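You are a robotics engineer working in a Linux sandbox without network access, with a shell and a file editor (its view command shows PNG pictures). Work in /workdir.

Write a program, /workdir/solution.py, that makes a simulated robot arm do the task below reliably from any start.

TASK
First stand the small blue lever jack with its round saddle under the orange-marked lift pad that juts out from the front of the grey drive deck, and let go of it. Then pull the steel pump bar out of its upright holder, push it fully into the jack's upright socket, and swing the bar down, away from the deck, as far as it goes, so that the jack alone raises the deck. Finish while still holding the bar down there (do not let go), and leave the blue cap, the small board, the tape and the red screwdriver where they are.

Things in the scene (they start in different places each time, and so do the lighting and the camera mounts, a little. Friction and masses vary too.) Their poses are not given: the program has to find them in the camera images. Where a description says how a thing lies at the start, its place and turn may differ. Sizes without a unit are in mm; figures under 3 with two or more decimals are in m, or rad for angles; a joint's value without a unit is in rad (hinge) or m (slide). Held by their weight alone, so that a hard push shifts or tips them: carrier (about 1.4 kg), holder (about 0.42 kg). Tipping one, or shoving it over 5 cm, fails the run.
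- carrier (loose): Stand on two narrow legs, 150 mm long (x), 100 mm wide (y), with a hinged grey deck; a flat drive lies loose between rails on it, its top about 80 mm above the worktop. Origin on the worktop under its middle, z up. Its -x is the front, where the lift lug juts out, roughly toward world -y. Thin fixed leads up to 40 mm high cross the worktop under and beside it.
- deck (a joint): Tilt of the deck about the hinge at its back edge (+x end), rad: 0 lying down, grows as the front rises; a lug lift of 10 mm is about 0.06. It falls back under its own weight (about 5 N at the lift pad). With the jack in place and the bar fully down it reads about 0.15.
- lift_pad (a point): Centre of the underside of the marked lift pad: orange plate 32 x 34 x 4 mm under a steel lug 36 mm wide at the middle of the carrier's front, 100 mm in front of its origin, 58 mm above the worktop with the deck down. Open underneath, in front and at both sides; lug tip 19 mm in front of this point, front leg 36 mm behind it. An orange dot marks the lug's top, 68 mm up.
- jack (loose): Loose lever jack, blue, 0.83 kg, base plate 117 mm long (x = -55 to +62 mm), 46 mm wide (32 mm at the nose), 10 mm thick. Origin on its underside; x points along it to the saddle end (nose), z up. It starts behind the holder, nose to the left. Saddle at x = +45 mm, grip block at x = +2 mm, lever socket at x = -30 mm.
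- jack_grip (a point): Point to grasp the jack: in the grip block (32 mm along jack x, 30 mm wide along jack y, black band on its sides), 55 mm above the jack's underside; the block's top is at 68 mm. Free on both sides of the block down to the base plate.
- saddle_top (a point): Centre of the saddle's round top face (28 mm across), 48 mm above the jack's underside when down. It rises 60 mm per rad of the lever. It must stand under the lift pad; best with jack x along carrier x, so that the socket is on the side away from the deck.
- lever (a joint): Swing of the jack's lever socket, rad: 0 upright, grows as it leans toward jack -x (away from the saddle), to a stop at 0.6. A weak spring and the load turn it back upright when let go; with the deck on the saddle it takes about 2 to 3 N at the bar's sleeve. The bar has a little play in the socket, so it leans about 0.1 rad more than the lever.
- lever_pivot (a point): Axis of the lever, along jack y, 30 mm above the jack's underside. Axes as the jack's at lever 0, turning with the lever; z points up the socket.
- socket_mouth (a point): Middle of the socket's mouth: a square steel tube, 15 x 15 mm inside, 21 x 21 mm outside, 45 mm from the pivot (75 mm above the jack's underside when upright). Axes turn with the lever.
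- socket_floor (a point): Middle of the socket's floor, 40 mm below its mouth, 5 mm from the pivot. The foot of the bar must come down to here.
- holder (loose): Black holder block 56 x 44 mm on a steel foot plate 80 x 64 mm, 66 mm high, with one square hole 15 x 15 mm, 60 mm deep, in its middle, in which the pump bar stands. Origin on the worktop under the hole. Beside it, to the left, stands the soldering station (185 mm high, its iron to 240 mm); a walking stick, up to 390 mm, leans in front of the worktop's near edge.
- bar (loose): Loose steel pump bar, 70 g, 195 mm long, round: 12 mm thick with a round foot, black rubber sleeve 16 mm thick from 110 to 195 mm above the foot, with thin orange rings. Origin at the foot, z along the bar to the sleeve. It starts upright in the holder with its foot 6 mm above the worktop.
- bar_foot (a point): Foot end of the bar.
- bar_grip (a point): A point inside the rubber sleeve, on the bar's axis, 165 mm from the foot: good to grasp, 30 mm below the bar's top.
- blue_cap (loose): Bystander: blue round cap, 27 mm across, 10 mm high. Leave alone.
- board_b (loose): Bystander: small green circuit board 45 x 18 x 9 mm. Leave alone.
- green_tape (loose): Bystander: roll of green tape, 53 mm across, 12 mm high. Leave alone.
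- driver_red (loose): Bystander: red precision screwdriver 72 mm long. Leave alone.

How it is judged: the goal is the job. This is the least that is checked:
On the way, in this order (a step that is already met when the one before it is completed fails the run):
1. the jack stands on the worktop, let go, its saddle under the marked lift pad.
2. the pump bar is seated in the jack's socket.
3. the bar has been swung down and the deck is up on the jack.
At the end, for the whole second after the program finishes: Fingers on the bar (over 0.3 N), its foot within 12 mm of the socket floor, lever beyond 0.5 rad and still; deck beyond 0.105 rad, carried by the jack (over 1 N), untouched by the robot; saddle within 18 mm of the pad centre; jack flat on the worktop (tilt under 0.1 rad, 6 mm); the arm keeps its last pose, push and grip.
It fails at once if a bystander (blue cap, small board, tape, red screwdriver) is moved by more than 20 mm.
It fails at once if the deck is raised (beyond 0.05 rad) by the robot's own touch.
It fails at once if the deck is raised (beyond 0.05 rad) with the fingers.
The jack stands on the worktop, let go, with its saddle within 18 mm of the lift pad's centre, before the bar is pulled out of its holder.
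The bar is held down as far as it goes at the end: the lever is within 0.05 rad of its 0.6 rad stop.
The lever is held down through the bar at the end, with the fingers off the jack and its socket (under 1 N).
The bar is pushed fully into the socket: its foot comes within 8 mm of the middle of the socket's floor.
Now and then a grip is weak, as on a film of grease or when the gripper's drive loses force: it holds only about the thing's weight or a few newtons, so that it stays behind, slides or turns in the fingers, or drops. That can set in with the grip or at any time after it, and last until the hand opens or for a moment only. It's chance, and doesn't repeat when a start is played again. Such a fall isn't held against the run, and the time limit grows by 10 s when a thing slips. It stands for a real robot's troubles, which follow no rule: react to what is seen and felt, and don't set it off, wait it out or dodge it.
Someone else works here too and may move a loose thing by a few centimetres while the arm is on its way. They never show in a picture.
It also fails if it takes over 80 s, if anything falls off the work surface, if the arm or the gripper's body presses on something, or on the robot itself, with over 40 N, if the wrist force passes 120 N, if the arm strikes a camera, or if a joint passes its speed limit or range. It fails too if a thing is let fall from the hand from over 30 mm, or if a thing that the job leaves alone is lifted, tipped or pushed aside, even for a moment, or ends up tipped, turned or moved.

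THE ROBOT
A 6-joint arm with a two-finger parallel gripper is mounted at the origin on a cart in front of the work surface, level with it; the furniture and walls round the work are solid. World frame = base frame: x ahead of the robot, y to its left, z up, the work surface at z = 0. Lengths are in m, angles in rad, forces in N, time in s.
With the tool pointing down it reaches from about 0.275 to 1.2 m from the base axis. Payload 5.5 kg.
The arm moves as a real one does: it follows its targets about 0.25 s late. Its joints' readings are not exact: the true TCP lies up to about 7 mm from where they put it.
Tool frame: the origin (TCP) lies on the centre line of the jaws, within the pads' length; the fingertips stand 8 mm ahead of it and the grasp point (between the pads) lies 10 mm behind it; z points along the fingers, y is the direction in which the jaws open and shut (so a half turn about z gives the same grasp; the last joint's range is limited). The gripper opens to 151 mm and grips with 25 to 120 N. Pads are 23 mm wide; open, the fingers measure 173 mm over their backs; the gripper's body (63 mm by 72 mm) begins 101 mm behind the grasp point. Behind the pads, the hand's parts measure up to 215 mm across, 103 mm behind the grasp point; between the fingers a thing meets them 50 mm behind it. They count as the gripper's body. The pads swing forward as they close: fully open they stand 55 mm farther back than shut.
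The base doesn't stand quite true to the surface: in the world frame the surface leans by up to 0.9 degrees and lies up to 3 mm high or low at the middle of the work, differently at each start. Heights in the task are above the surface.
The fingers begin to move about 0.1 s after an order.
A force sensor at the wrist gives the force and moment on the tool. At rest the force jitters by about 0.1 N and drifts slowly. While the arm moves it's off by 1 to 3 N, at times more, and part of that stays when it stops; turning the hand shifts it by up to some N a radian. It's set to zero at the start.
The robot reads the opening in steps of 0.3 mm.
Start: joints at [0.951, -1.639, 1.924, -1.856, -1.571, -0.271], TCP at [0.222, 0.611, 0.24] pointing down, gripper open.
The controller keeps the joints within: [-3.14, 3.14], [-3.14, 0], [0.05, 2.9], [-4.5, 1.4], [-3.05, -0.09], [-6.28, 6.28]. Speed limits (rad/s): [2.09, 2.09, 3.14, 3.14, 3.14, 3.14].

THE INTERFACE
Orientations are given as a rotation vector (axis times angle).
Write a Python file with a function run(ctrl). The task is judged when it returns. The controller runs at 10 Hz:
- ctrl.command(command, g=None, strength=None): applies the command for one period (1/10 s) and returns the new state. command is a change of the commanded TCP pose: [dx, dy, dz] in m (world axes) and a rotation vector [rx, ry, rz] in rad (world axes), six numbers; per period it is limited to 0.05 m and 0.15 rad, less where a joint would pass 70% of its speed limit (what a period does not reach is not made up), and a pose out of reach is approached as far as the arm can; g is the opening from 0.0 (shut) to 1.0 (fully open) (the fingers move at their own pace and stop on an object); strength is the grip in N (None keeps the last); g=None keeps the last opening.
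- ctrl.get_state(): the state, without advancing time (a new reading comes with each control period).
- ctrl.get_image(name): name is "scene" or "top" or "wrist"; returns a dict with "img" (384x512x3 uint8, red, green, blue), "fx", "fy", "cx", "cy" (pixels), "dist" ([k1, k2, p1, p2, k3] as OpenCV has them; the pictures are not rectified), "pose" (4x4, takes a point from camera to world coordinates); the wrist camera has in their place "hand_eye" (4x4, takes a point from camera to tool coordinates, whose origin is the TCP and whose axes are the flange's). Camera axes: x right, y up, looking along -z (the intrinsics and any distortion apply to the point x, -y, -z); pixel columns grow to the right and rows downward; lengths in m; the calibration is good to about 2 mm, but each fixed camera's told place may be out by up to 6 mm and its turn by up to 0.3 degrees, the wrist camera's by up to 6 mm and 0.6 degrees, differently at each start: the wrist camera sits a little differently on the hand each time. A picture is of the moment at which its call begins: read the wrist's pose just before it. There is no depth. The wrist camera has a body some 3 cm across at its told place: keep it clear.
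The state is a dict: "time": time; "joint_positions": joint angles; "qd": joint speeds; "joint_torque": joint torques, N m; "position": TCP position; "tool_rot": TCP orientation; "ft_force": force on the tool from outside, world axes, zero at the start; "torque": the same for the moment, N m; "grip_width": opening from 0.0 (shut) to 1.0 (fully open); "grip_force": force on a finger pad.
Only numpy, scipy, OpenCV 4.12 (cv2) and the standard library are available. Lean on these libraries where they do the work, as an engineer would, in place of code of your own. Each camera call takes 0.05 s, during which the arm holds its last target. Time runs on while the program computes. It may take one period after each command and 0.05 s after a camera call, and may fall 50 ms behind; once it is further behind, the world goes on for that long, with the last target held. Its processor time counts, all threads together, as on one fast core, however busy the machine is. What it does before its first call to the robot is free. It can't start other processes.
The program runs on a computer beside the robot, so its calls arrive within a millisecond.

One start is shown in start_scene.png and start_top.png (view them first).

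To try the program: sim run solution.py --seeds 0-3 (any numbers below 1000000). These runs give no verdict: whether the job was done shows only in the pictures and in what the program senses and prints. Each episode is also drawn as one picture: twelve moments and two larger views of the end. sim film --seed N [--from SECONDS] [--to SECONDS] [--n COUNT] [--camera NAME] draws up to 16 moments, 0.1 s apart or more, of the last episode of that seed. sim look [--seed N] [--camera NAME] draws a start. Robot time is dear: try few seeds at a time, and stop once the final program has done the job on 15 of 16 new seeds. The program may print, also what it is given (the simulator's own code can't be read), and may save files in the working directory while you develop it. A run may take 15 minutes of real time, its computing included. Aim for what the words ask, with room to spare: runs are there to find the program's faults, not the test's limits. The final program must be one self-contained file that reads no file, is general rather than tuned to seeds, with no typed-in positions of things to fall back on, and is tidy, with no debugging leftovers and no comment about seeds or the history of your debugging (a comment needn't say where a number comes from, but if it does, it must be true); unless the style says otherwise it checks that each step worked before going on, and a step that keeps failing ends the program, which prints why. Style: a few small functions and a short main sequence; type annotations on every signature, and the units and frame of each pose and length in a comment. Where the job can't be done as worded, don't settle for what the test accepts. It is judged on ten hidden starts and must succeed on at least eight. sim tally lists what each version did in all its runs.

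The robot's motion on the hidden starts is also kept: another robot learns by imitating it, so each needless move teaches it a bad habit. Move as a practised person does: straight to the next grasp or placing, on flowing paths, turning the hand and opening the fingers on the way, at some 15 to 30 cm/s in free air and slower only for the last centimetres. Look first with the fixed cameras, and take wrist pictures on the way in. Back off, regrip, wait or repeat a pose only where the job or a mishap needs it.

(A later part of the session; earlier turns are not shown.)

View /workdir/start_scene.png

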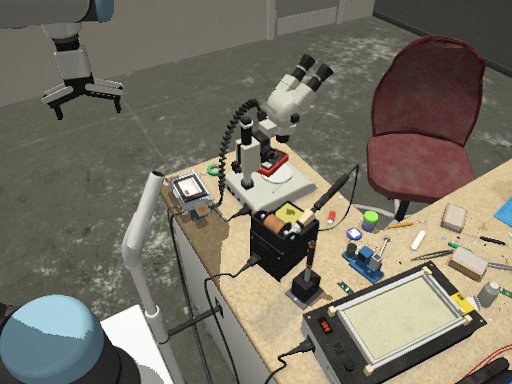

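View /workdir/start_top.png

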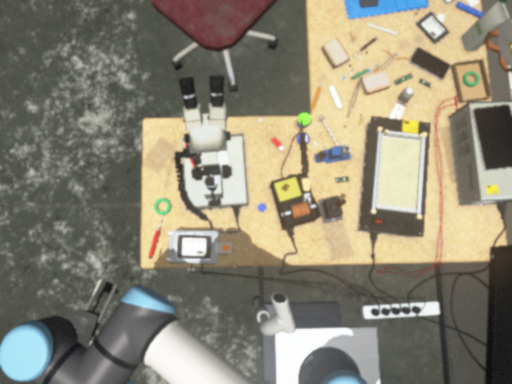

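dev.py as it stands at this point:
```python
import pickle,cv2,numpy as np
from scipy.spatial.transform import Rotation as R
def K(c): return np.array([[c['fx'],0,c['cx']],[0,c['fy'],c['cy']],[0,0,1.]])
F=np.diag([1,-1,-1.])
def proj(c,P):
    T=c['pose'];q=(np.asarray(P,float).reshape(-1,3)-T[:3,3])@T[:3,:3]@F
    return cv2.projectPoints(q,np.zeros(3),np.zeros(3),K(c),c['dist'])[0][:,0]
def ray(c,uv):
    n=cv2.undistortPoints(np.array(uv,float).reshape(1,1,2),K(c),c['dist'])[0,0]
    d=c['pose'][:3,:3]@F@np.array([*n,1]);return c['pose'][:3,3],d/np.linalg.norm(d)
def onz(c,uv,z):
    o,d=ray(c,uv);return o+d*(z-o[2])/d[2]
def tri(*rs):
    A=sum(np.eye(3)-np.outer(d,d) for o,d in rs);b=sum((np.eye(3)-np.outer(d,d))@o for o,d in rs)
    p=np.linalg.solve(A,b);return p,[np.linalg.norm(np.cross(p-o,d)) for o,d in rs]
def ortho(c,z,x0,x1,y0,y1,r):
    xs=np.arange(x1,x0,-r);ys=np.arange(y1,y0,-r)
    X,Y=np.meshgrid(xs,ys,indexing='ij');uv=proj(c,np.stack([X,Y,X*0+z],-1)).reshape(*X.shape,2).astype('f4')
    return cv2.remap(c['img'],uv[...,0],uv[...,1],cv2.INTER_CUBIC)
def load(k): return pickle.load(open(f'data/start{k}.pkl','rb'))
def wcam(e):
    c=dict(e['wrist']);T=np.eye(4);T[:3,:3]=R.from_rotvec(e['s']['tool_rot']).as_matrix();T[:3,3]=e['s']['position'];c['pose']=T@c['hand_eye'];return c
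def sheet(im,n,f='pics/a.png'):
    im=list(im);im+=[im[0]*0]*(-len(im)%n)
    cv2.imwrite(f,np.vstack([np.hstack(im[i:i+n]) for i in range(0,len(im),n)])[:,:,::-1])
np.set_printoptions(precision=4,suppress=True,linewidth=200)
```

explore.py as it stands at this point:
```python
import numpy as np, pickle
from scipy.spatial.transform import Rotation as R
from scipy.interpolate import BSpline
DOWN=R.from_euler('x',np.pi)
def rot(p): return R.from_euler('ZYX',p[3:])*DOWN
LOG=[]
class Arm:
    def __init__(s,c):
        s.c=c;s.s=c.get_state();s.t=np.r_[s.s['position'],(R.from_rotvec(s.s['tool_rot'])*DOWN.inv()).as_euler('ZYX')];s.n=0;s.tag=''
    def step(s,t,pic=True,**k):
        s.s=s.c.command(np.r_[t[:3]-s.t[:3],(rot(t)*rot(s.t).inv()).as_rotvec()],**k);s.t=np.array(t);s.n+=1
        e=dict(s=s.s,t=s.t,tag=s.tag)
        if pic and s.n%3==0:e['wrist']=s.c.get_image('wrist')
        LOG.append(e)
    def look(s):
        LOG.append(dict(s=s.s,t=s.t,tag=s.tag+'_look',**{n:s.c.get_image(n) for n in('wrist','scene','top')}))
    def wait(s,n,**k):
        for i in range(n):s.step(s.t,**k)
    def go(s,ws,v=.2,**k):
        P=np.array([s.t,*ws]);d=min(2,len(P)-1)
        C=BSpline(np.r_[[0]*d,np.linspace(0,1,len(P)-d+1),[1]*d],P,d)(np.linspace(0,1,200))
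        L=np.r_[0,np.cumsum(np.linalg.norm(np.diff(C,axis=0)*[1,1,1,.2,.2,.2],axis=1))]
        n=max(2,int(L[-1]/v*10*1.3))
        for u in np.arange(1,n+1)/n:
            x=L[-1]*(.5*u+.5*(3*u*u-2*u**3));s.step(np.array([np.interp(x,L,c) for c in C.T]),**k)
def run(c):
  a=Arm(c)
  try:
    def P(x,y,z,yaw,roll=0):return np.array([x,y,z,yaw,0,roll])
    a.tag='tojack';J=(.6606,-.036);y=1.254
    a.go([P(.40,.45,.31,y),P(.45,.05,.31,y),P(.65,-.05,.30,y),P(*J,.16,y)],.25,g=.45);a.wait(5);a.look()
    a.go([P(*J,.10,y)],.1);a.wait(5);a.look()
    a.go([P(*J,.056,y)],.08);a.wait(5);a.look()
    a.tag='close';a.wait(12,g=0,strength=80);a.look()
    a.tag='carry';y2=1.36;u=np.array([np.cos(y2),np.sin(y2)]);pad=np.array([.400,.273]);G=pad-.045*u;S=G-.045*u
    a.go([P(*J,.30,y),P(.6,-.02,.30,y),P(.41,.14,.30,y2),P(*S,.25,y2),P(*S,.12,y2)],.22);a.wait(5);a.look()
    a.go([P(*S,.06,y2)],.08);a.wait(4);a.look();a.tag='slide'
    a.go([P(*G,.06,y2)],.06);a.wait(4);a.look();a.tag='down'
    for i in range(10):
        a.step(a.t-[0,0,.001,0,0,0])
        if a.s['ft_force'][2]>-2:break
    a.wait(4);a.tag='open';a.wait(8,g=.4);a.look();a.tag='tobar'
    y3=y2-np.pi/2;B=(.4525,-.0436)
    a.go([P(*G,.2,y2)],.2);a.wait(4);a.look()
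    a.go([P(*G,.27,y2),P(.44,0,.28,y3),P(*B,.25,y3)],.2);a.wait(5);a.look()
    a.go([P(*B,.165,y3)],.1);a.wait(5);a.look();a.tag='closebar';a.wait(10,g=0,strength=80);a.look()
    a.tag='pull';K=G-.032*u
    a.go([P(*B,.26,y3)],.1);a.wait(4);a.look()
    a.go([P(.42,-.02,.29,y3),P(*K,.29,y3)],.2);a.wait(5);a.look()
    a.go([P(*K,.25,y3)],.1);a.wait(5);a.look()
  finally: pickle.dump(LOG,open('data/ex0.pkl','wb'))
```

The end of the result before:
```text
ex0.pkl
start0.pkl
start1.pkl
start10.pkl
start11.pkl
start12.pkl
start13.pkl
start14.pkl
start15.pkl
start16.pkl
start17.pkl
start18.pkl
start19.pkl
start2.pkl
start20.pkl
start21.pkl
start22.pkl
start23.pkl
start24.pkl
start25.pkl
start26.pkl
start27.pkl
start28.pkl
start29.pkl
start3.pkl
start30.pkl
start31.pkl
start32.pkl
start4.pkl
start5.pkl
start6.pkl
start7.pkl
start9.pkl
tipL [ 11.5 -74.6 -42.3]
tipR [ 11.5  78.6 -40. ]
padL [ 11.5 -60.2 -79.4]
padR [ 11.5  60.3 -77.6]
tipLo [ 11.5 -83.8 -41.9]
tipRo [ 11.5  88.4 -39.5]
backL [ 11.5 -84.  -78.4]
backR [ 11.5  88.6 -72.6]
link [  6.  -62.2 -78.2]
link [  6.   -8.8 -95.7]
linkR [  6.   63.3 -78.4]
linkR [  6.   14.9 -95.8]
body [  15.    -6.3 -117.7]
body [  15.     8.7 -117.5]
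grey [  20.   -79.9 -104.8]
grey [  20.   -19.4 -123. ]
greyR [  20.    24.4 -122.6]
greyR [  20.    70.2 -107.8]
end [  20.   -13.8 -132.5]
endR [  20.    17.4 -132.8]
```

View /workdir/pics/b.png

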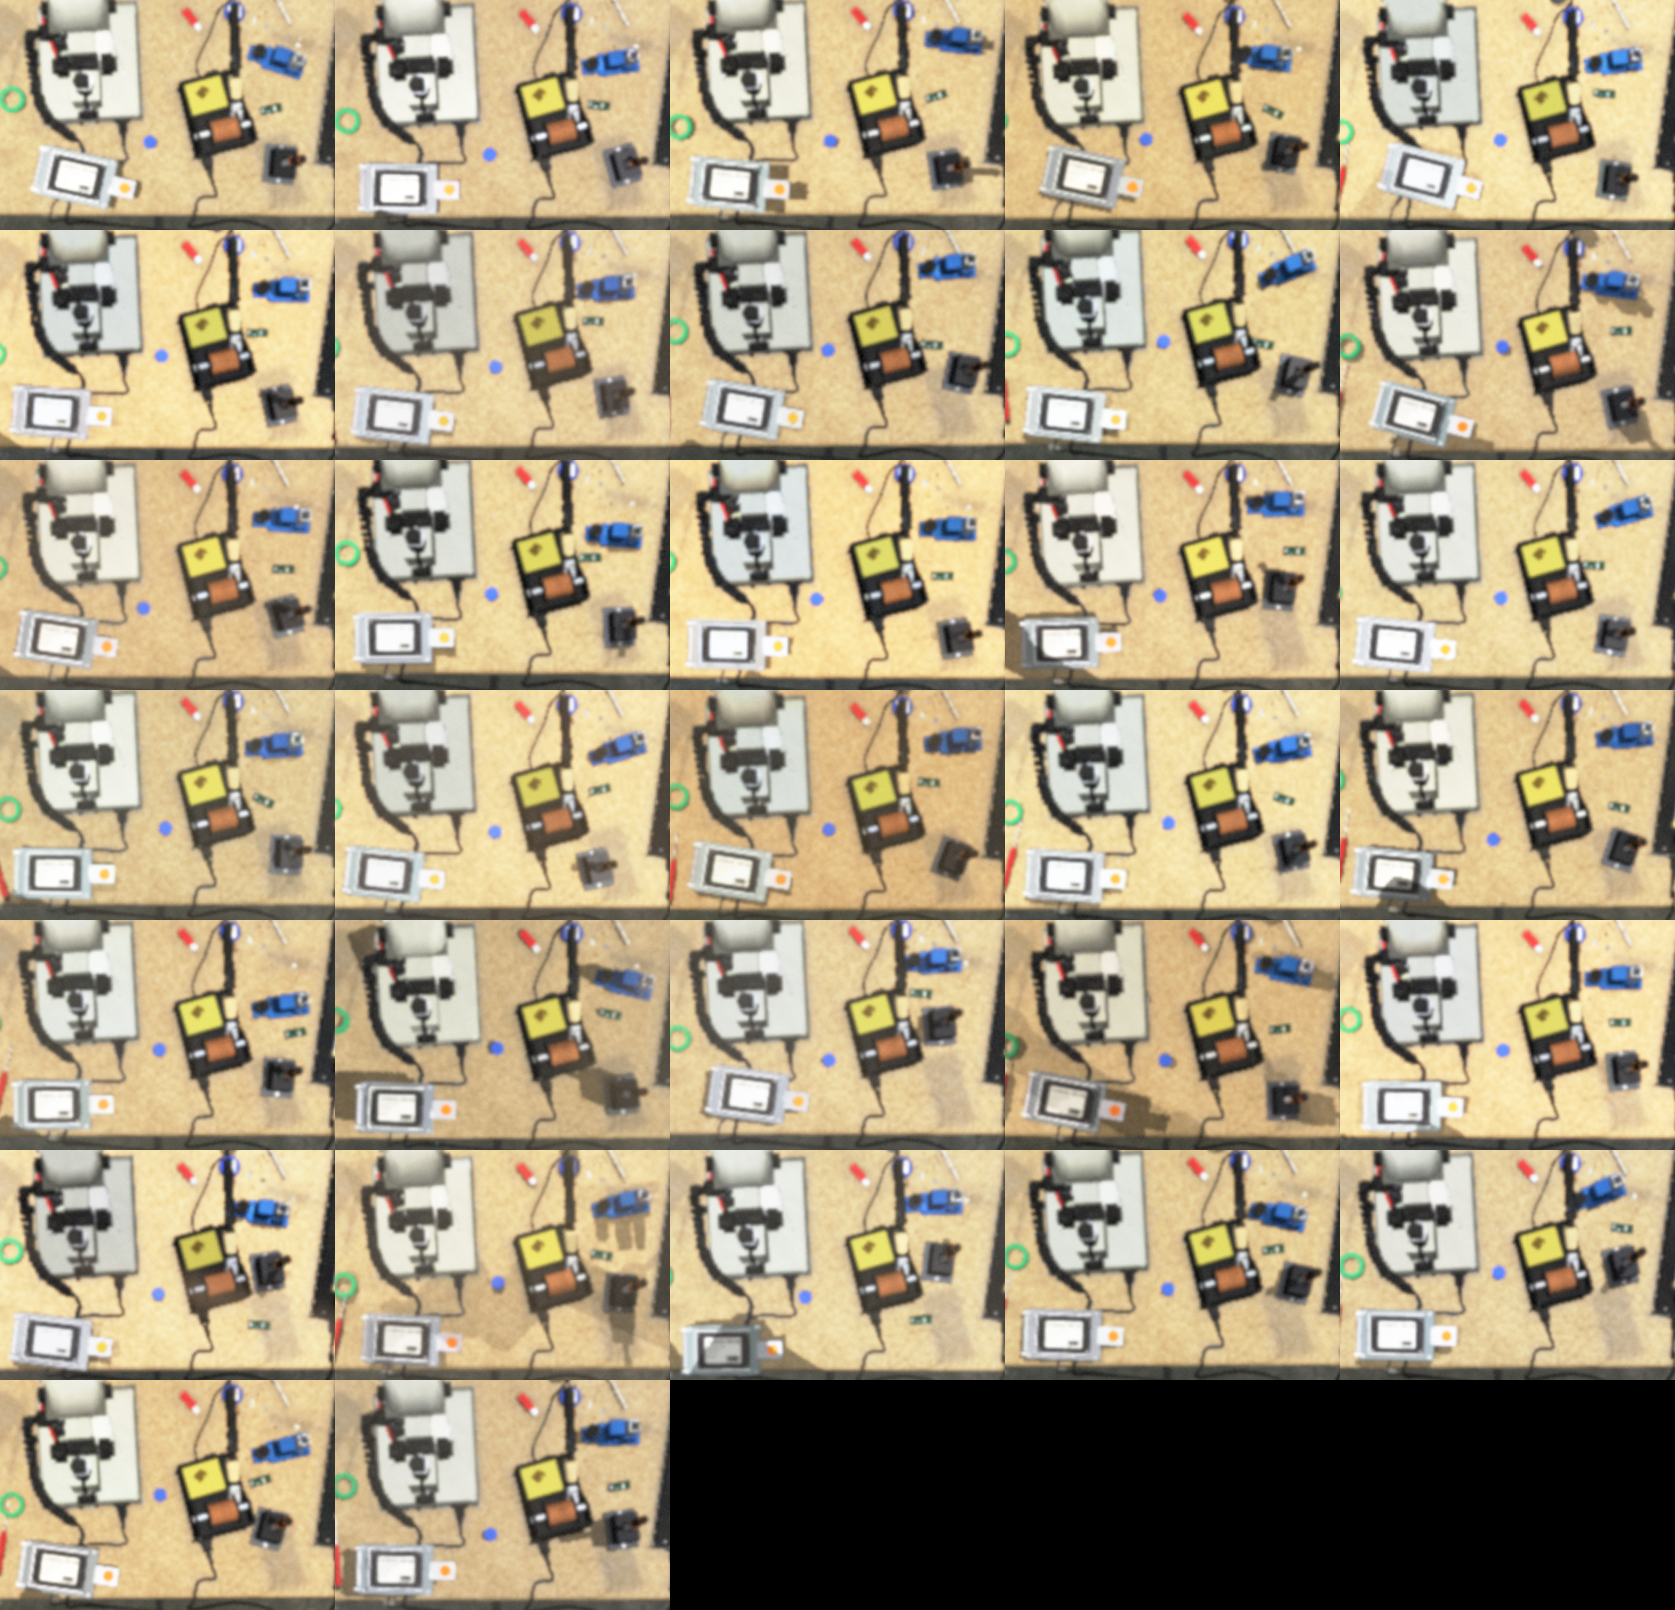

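```bash
cd /workdir; cat > vis.py <<'E'
from __future__ import annotations

from dataclasses import dataclass
from typing import Any, Callable

import cv2
import numpy as np
from scipy.interpolate import BSpline
from scipy.spatial import ConvexHull
from scipy.spatial.transform import Rotation

Array = np.ndarray
MM = 1e-3
ORANGE, BLUE, GREY, BLACK, OTHER = range(5)


def frame(pose: Array) -> Array:
    """4x4 transform of a pose."""
    matrix = np.eye(4)
    matrix[:3, :3] = Rotation.from_euler("ZYX", pose[3:]).as_matrix()
    matrix[:3, 3] = pose[:3]
    return matrix


def pose_of(matrix: Array) -> Array:
    """Pose of a 4x4 transform."""
    return np.r_[matrix[:3, 3], Rotation.from_matrix(matrix[:3, :3]).as_euler("ZYX")]


def shift(x: float = 0, y: float = 0, z: float = 0, yaw: float = 0, pitch: float = 0) -> Array:
    """4x4 transform that moves by x, y, z (m) and then turns (rad)."""
    return frame(np.array([x, y, z, yaw, pitch, 0.0]))


@dataclass
class View:
    image: Array
    matrix: Array
    distortion: Array
    camera: Array  # 4x4, OpenCV camera axes -> the frame in which things are located

    def project(self, points: Array, body: Array) -> Array:
        """Pixels of points (m) given in the frame `body`."""
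        relative = np.linalg.solve(self.camera, body)
        local = points @ relative[:3, :3].T + relative[:3, 3]
        return cv2.projectPoints(local, np.zeros(3), np.zeros(3), self.matrix, self.distortion)[0][:, 0]

    def on_plane(self, pixels: Array, height: float) -> Array:
        """Points (m) where the pixels' rays meet the plane z = height (m)."""
        flat = cv2.undistortPoints(pixels.reshape(-1, 1, 2), self.matrix, self.distortion)[:, 0]
        rays = np.c_[flat, np.ones(len(flat))] @ self.camera[:3, :3].T
        return self.camera[:3, 3] + rays * (height - self.camera[2, 3]) / rays[:, 2:]


def likeness(rgb: Array, colour: int) -> Array:
    """How well (0 to 1) each pixel has the colour, in light or shade."""
    r, g, b = np.moveaxis(rgb.astype(np.float32), -1, 0)
    warmth = (r - b) / (r + b + 20)
    if colour == ORANGE:
        level = np.minimum((warmth - 0.25) / 0.2, (g - b) / (r + 20) / 0.15)
    elif colour == BLUE:
        level = (-warmth - 0.08) / 0.2
    elif colour == GREY:
        level = np.minimum((0.2 - np.abs(warmth)) / 0.12, (g - 22) / 25)
    else:
        level = np.log(110 / (np.maximum(r, b) + 1)) / 2
    return np.clip(level, 0, 1)


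def box(x0: float, x1: float, y0: float, y1: float, z0: float, z1: float) -> Array:
    """Corners of a box as two stacked rings; mm in, m out."""
    return MM * np.array([[(x0, y0, z), (x1, y0, z), (x1, y1, z), (x0, y1, z)] for z in (z0, z1)])


def lathe(x: float, *profile: tuple[float, float]) -> Array:
    """Stacked rings of an upright round part at x with a (z, radius) profile; mm in, m out."""
    turn = np.linspace(0, 2 * np.pi, 16, endpoint=False)
    return MM * np.array([np.c_[x + r * np.cos(turn), r * np.sin(turn), np.full(16, z)] for z, r in profile])


def along(starts: Array, ends: Array, spacing: float) -> Array:
    """Rows of (point, direction) spread over line segments, `spacing` (m) apart."""
    rows = []
    for start, end in zip(starts.reshape(-1, 3), ends.reshape(-1, 3)):
        count = int(np.ceil(np.linalg.norm(end - start) / spacing))
        rows += [np.r_[start + (end - start) * (k + 0.5) / count, end - start] for k in range(count)]
    return np.array(rows)


class Shape:
    """A thing made of coloured convex parts (m, its own frame)."""

    def __init__(self, spacing: float, *parts: tuple[int, Array]) -> None:
        self.faces = [(colour, np.unique(ConvexHull(rings.reshape(-1, 3)).equations.round(7), axis=0))
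                      for colour, rings in parts]
        edges = [np.r_[along(rings, np.roll(rings, 1, axis=1), spacing), along(rings[:-1], rings[1:], spacing)]
                 for _, rings in parts]
        self.edges = np.concatenate(edges)
        self.part = np.repeat(np.arange(len(parts)), [len(rows) for rows in edges])
        self.colours = np.array([colour for colour, _ in parts] + [OTHER])

    def first_hit(self, eye: Array, points: Array) -> Array:
        """Index of the part that each ray from the eye through a point meets first, -1 for none."""
        nearest, part = np.full(len(points), np.inf), np.full(len(points), -1)
        for index, (_, faces) in enumerate(self.faces):
            slope = faces[:, :3] @ (points - eye).T
            reach = -(faces[:, :3] @ eye + faces[:, 3])[:, None] / (slope + 1e-15)
            enter = np.where(slope < 0, reach, 0).max(axis=0)
            hit = (enter < np.where(slope < 0, np.inf, reach).min(axis=0)) & (enter < nearest)
            nearest[hit], part[hit] = enter[hit], index
        return part

    def outline(self, eye: Array) -> tuple[Array, Array, Array]:
        """Points, outward normals and inner colours of the colour borders seen from the eye."""
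        points, colours = self.edges[:, :3], self.colours[self.part]
        normals = np.cross(self.edges[:, 3:], points - eye)
        normals /= np.linalg.norm(normals, axis=1, keepdims=True)
        ahead, behind = (self.first_hit(eye, points + side * 0.02 * MM * normals) for side in (1, -1))
        normals[ahead == self.part] *= -1
        seen = ((ahead == self.part) | (behind == self.part)) & (self.colours[ahead] != self.colours[behind])
        seen &= colours != OTHER
        return points[seen], normals[seen], colours[seen]


def find_edges(view: View, pixels: Array, normals: Array, colours: Array, reach: int) -> tuple[Array, Array]:
    """Distance (px) along each normal to where its colour ends, and whether such an edge was found."""
    offsets = np.arange(-reach - 2, reach + 3.0)
    grid = (pixels[:, None] + offsets[:, None] * normals[:, None]).astype(np.float32)
    rgb = cv2.remap(view.image, grid, None, cv2.INTER_CUBIC, borderMode=cv2.BORDER_REPLICATE).astype(np.float32)
    level = np.zeros(rgb.shape[:2])
    for colour in np.unique(colours):
        level[colours == colour] = likeness(rgb[colours == colour], colour)
    drop = np.maximum(level[:, :-4], level[:, 1:-3]) - np.minimum(level[:, 4:], level[:, 3:-1])
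    contrast = np.linalg.norm(rgb[:, 2:] - rgb[:, :-2], axis=2)
    before, middle, after = contrast[:, :-2], contrast[:, 1:-1], contrast[:, 2:]
    merit = drop * ((middle >= before) & (middle > after) & (middle > 10) & (drop > 0.25))
    merit *= middle ** 0.25 / (1 + (offsets[2:-2] / reach) ** 2)
    best = np.arange(len(pixels)), merit.argmax(axis=1)
    fraction = 0.5 * (after - before)[best] / np.maximum((2 * middle - before - after)[best], 1e-6)
    return offsets[2:-2][best[1]] + np.clip(fraction, -0.5, 0.5), merit[best] > 0


@dataclass
class Estimate:
    pose: Array
    covariance: Array
    score: float = 0.0


DEBUG = {}
def fit(shape: Shape, prior: Estimate, view: View, reaches: tuple[int, ...] = (10, 5, 2)) -> Estimate:
    """Refine a pose by laying the shape's outline on the picture's edges."""
    pose, stiffness = prior.pose.copy(), np.linalg.inv(prior.covariance)
    for reach in reaches:
        body = frame(pose)
        points, normals, colours = shape.outline(np.linalg.solve(body, view.camera)[:3, 3])
        pixels = view.project(points, body)
        inside = np.all((pixels > 2) & (pixels < np.array(view.image.shape[1::-1]) - 3), axis=1)
        if inside.sum() < 12:
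            return Estimate(prior.pose, prior.covariance)
        points, normals, colours, pixels = points[inside], normals[inside], colours[inside], pixels[inside]
        across = view.project(points + MM * normals, body) - pixels
        across /= np.linalg.norm(across, axis=1, keepdims=True)
        gaps, found = find_edges(view, pixels, across, colours, reach)
        moved = np.array([view.project(points, frame(pose + 1e-5 * axis)) for axis in np.eye(6)])
        jacobian = np.sum((moved - pixels) * across, axis=2).T / 1e-5
        step = np.zeros(6)
        for scale in np.geomspace(reach, reach / 5, 6):
            weights = found / (1 + ((gaps - jacobian @ step) / scale) ** 2) ** 2 * 0.5
            information = stiffness + jacobian.T * weights @ jacobian
            step = np.linalg.solve(information, jacobian.T @ (weights * gaps) + stiffness @ (prior.pose - pose))
        pose += step
    agree = found & (np.abs(gaps - jacobian @ step) < 1)
    DEBUG.update(pixels=pixels + across * (jacobian @ step)[:, None], agree=agree, gaps=gaps - jacobian @ step, found=found, points=points, normals=normals, colours=colours, across=across)
    return Estimate(pose, np.linalg.inv(information), np.mean([agree[colours == c].mean() for c in set(colours)]))


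JACK = Shape(3 * MM,
             (BLUE, box(-55, 28, -23, 23, 0, 10)), (BLUE, box(28, 62, -16, 16, 0, 10)),
             (BLUE, box(-14, 18, -15, 15, 10, 68)),
             (BLUE, box(-42, -18, 12, 17, 10, 40)), (BLUE, box(-42, -18, -17, -12, 10, 40)),
             (OTHER, box(-10, 14, -15.3, 15.3, 30, 60)), (OTHER, box(-40.5, -19.5, -10.5, 10.5, 22, 75)),
             (OTHER, lathe(45, (10, 12), (42, 12))), (OTHER, lathe(45, (42, 14), (48, 14))))
LUG = Shape(3 * MM, (ORANGE, lathe(0, (68, 11), (68.3, 11))), (GREY, box(-19, 28, -18, 18, 62, 68)),
            (GREY, box(25, 175, -50, 50, 64, 70)), (BLACK, box(45, 145, -35, 35, 70, 80)))
BAR = Shape(4 * MM, (GREY, lathe(0, (0, 1.5), (1.8, 4.3), (6, 6), (110, 6))), (BLACK, lathe(0, (110, 8), (195, 8))),
            (ORANGE, lathe(0, (112, 8.5), (116, 8.5))), (ORANGE, lathe(0, (187, 8.5), (191, 8.5))))
E
cat >> dev.py <<'E'
F4=np.diag([1,-1,-1,1.])
def mkview(c):
    import vis
    return vis.View(c['img'],K(c),c['dist'],c['pose']@F4)
def overlay(v,D,size=500):
    p=D['pixels'];c=(p.min(0)+p.max(0))/2;h=(p.max(0)-p.min(0)).max()/2*1.2;k=size/2/h
    M=np.array([[k,0,size/2-k*c[0]],[0,k,size/2-k*c[1]]]);o=cv2.warpAffine(v.image,M,(size,size),flags=cv2.INTER_CUBIC)
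    o=(255*(o/255.)**.75).astype('u1')
    for q,a in zip(p@M[:,:2].T+M[:,2],D['agree']):cv2.circle(o,tuple(np.round(q).astype(int)),1+(size>300),(0,255,0) if a else (255,0,0),-1)
    return o
E
python3 - <<'E'
from dev import *;from vis import *;import time
L=pickle.load(open('data/ex0.pkl','rb'))
W=[e for e in L if 'wrist' in e]
def at(t):return mkview(wcam(min(W,key=lambda e:abs(e['s']['time']-t))))
def est(p,s):return Estimate(np.array(p,float),np.diag(np.array(s)**2))
ims=[]
for sh,p,s,ts in [(JACK,(.66,-.038,0,1.254,0,0),(.01,.01,.01,.1,.01,.01),(3.8,4.5,9.25)),(LUG,(.4,.273,0,1.36,0,0),(.01,.01,.01,.1,.01,.01),(2.4,16.45,21.65)),(BAR,(.4525,-.0436,0.006,1.36,0,0),(.01,.01,.005,.001,.03,.03),(3.8,25.8,26.15))]:
  for t in ts:
    v=at(t);t0=time.process_time();e=fit(sh,est(p,s),v,(14,8,4,2));print(t,e.pose,e.score,time.process_time()-t0,len(sh.edges));ims.append(overlay(v,DEBUG,560))
sheet(ims,3)
E
```

View /workdir/pics/a.png

```text
3.8 [ 0.6675 -0.0495 -0.0092  1.2501 -0.0017 -0.0047] 0.6766917293233082 0.027985448999999996 1204
4.5 [ 0.6642 -0.0453 -0.0025  1.2638 -0.0001 -0.0015] 0.7868852459016393 0.022789441999999882 1204
9.25 [ 0.6652 -0.0448  0.0027  1.261   0.0016  0.002 ] 0.6312056737588653 0.024460420000000038 1204
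2.4 [0.4024 0.2659 0.0049 1.3495 0.0029 0.0001] 0.6157992527363335 0.022257633999999804 808
16.45 [ 0.4053  0.2664  0.0027  1.3524 -0.0005  0.0005] 0.7685416666666667 0.017507151 808
21.65 [0.4056 0.2654 0.0022 1.3542 0.0023 0.0008] 0.5314273155917846 0.01841443900000006 808
3.8 [ 0.4521 -0.0516  0.0065  1.36   -0.0097  0.0057] 0.6565919903377373 0.021725242000000033 1040
25.8 [ 0.4498 -0.0489  0.0061  1.36   -0.0158  0.0012] 0.7204353476283302 0.021658549999999943 1040
26.15 [ 0.4485 -0.0483  0.0059  1.36   -0.0077  0.0043] 0.6576397515527951 0.02204382599999999 1040
```

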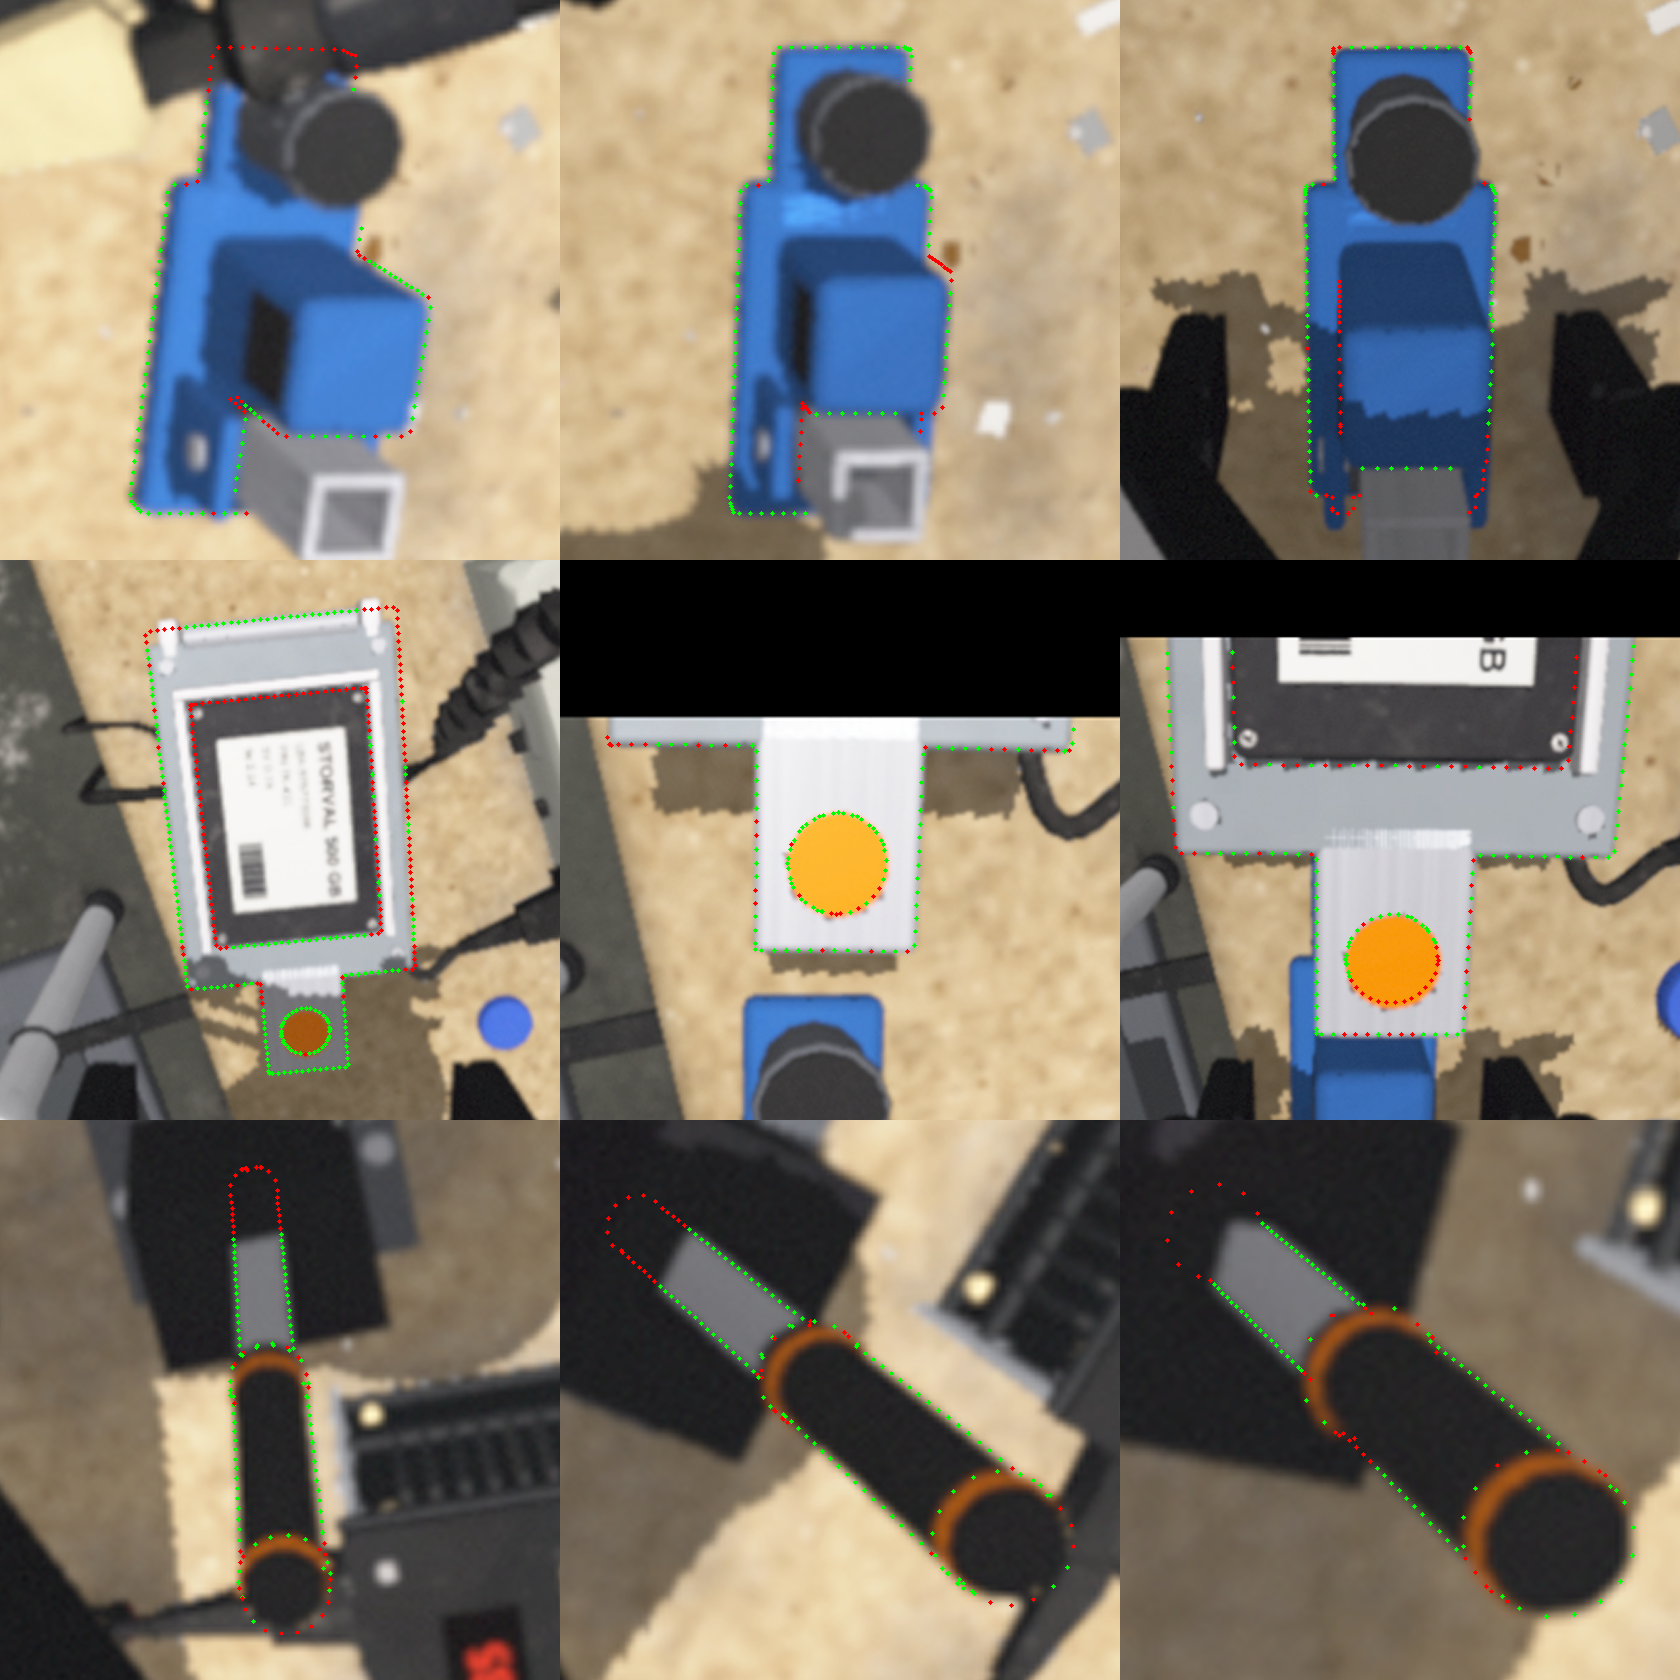

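```bash
cd /workdir; python3 - <<'E'
import re
s=open('vis.py').read()
s=s.replace("    contrast = np.linalg.norm(rgb[:, 2:] - rgb[:, :-2], axis=2)\n","    light = rgb ** GAMMA[0]\n    contrast = np.linalg.norm(light[:, 2:] - light[:, :-2], axis=2) ** (1 / GAMMA[0])\n").replace("DEBUG = {}","DEBUG = {}\nGAMMA=[2.2]")
s=s.replace("JACK = Shape",'''class HandOutline(Shape):
    """Edges of the open hand (mm in; camera-centred tool axes), mirrored to both fingers."""

    def __init__(self, lines: Array) -> None:
        lines = np.r_[lines, (lines * [1, -1, 1])[:, ::-1]] * MM
        self.edges = along(lines[:, 0], lines[:, 1], 1.5 * MM)

    def outline(self, eye: Array) -> tuple[Array, Array, Array]:
        normals = np.cross(self.edges[:, 3:], self.edges[:, :3] - eye)
        return self.edges[:, :3], normals / np.linalg.norm(normals, axis=1, keepdims=True), np.full(len(normals), BLACK)


JACK = Shape''',1)
open('vis.py','w').write(s)
E
cat > handcal.py <<'E'
from dev import *;from vis import *;import vis,sys
vis.GAMMA[0]=float(sys.argv[1])
from scipy.optimize import least_squares
D=[load(k)['wrist'] for k in range(32)]
HE=D[0]['hand_eye'];C=HE[:3,3]
def view(d): return View(d['img'],K(d),d['dist'],HE@F4)
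c=dict(D[4]);c['pose']=HE
def bp(u,v,x):
    o,d=ray(c,((u+.5)/3.5-.5,(v+.5)/3.5-.5+200));return ((o+d*(x/1e3-o[0])/d[0])*1000)
# left side, traced left to right with black below
S=[((215,228,10),(305,120,10)),((322,104,11.5),(352,104,11.5)),((388,120,11.5),(406,235,-11.5)),((430,299,6),(860,389,6)),((916,425,6),(916,455,6)),((930,467,15),(1010,466,15)),((720,452,20),(130,321,20)),((816,550,20),(813,520,20))]
lines=np.array([[bp(*a),bp(*b)] for a,b in S]);lines[:,:,1]-=2;l0=lines.copy()
def mk(lines):
    h=HandOutline(lines);h.edges[:,:3]-=C;return h
sig=np.array([.003]*3+[.005]*3)
poses=[np.r_[C,0,0,0] for d in D]
for it in range(7):
    h=mk(lines);obs=[]
    full=np.r_[lines,(lines*[1,-1,1])[:,::-1]]*MM
    cnt=[int(np.ceil(np.linalg.norm(b-a)/.0015)) for a,b in full];idx=np.repeat(np.arange(len(full)),cnt);fr=np.concatenate([(np.arange(n)+.5)/n for n in cnt])
    sc=[]
    for k,d in enumerate(D):
        e=fit(h,Estimate(np.r_[C,0,0,0],np.diag(sig**2)),view(d),(30,16,8,4,4));poses[k]=e.pose;sc.append(e.score)
        ii=[np.argmin(np.linalg.norm(h.edges[:,:3]-p,axis=1)) for p in DEBUG['points']];f=DEBUG['found']
        obs.append((np.array(ii)[f],(DEBUG['pixels']+DEBUG['across']*DEBUG['gaps'][:,None])[f],DEBUG['across'][f]))
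        if k in(0,3,5,21):cv2.imwrite(f'pics/h{k}.png',overlay(view(d),DEBUG,1000)[300:700,:,::-1])
    P=np.array(poses)-np.r_[C,0,0,0];print(it,np.round([min(sc),np.mean(sc)],2),P.mean(0)*1e3,P.std(0)*1e3)
    if it==6:break
    def res(x):
        l=x[:l0.size].reshape(l0.shape);ps=x[l0.size:].reshape(-1,6)*sig;full=np.r_[l,(l*[1,-1,1])[:,::-1]]*MM
        pts=full[idx,0]+(full[idx,1]-full[idx,0])*fr[:,None]-C;r=[]
        for (ii,px,ac),p in zip(obs,ps):
            T=np.linalg.solve(HE@F4,frame(p+np.r_[C,0,0,0]));q=pts[ii]@T[:3,:3].T+T[:3,3];n=q[:,:2]/q[:,2:];n=n*(1+D[0]['dist'][0]*(n**2).sum(1))[:,None]
            g=((n*D[0]['fx']+[D[0]['cx'],D[0]['cy']]-px)*ac).sum(1);r.append(np.arctan(g/.6)*.6*1.5)
        return np.concatenate(r+[x[l0.size:],((l-l0)/[3,4,4]).ravel()])
    x=least_squares(res,np.r_[lines.ravel(),(P/sig).ravel()],max_nfev=8,x_scale='jac').x;lines=x[:l0.size].reshape(l0.shape)
print(lines.round(1).tolist());print((P*1e3).round(1));np.save('data/lines.npy',lines)
cv2.imwrite('pics/a.png',np.vstack([cv2.imread(f'pics/h{k}.png') for k in(0,3,5,21)]))
E
python3 handcal.py 2.2
```

View /workdir/pics/a.png

```text
0 [0.49 0.6 ] [ 0.1616  1.3162 -7.0806  1.1739 -2.6235 -2.4716] [2.0343 2.3219 2.4932 4.0959 5.1016 3.0388]
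1 [0.54 0.62] [-0.5905  1.5953 -0.1147  0.0298 -0.0858  0.3955] [2.4963 2.2909 2.4541 3.7361 1.9353 2.5914]
2 [0.56 0.67] [-0.0318  1.4893 -0.7521 -0.1253 -1.2957  0.3835] [2.4804 2.2366 2.4074 3.7607 2.0227 3.4042]
3 [0.54 0.63] [ 0.042   1.3521 -0.5568 -0.4034 -1.4314 -0.3892] [2.4886 2.2415 2.4123 3.8996 2.1648 2.7964]
4 [0.55 0.63] [-0.2518  1.2443 -0.3678  0.0627 -1.0255 -0.763 ] [2.4409 2.2404 2.4093 3.9051 1.8941 2.6912]
5 [0.53 0.62] [-0.0224  1.1762 -0.4205 -0.3513 -1.0889 -1.1043] [2.4481 2.2856 2.4027 3.9514 2.2179 2.513 ]
6 [0.55 0.63] [-0.1209  1.4917 -0.5478  0.0479 -1.1423  0.3421] [2.456  2.2648 2.407  3.857  2.1708 3.4828]
[[[10.1, -87.0, -70.1], [11.6, -85.7, -45.8]], [[9.8, -85.2, -42.8], [9.6, -81.0, -44.0]], [[11.5, -72.6, -45.9], [-11.3, -77.0, -34.5]], [[11.5, -67.9, -90.3], [12.6, -21.6, -107.2]], [[3.1, -10.2, -100.1], [9.6, -9.5, -106.8]], [[6.7, -11.4, -114.0], [6.2, -1.7, -113.3]], [[18.8, -21.3, -128.4], [20.6, -82.9, -111.0]], [[20.4, -16.9, -134.5], [18.0, -18.8, -129.7]]]
[[-2.1  3.9 -1.6 -3.4 -3.5  5.9]
 [ 1.2  2.2 -2.  -0.9 -2.4  3.2]
 [-3.8  2.5  0.7  4.  -1.9 -3.3]
 [-1.6 -2.2 -0.6 -3.2 -3.1  2.9]
 [ 1.3  1.5  5.3 -5.9 -1.3  2. ]
 [ 4.2  3.5  3.3  4.2  1.4 -0.8]
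 [ 0.9  3.6 -3.8 -2.8 -3.3  2.4]
 [ 0.5 -0.3 -0.6 -5.8 -2.5  0.2]
 [ 3.7  5.7  0.   5.1 -1.2 -6.8]
 [-4.2  2.9  2.   0.8 -2.3 -5.6]
 [-3.  -1.8  3.  -2.9 -2.   4.6]
 [ 0.7  3.9 -1.7 -0.7  0.5 -1.1]
 [-0.9 -0.4 -0.9  4.7 -1.3 -3.7]
 [-1.7  3.4 -1.1  0.3 -1.6  2.4]
 [ 2.7  1.8 -3.1  2.5 -1.4  3.1]
 [ 0.5  4.4 -2.7  0.9  0.7 -3.7]
 [ 1.9 -3.3 -2.6  1.3 -5.   3. ]
 [ 4.   0.8 -3.3  5.2  0.9 -3.7]
 [-2.2  0.8 -2.9  2.3 -3.3 -1.4]
 [-2.4  3.  -4.   5.3 -2.3 -0.2]
 [-1.  -0.8 -0.1  7.2  0.2  0.1]
 [ 1.1  2.2 -1.6 -1.7 -3.4  2.6]
 [ 2.3  1.3 -1.1 -2.   0.8 -4. ]
 [-0.4  2.3 -4.2  3.2 -3.4 -2.8]
 [-1.9  2.1  1.8 -5.   0.9  0.3]
 [ 4.4 -2.7  2.5 -3.7  3.4  4. ]
 [-2.2 -1.7 -0.7 -3.2  1.1  5.5]
 [-3.5  1.4 -1.3  6.2 -4.7  2.9]
 [ 0.4  4.5  2.2 -2.6  1.3 -4.4]
 [ 2.5 -1.2  2.3 -0.2  4.1 -1.9]
 [-2.3  2.2 -2.9 -7.2 -1.4  4.3]
 [-2.8  2.2  2.1 -0.6 -0.7  4.8]]
```

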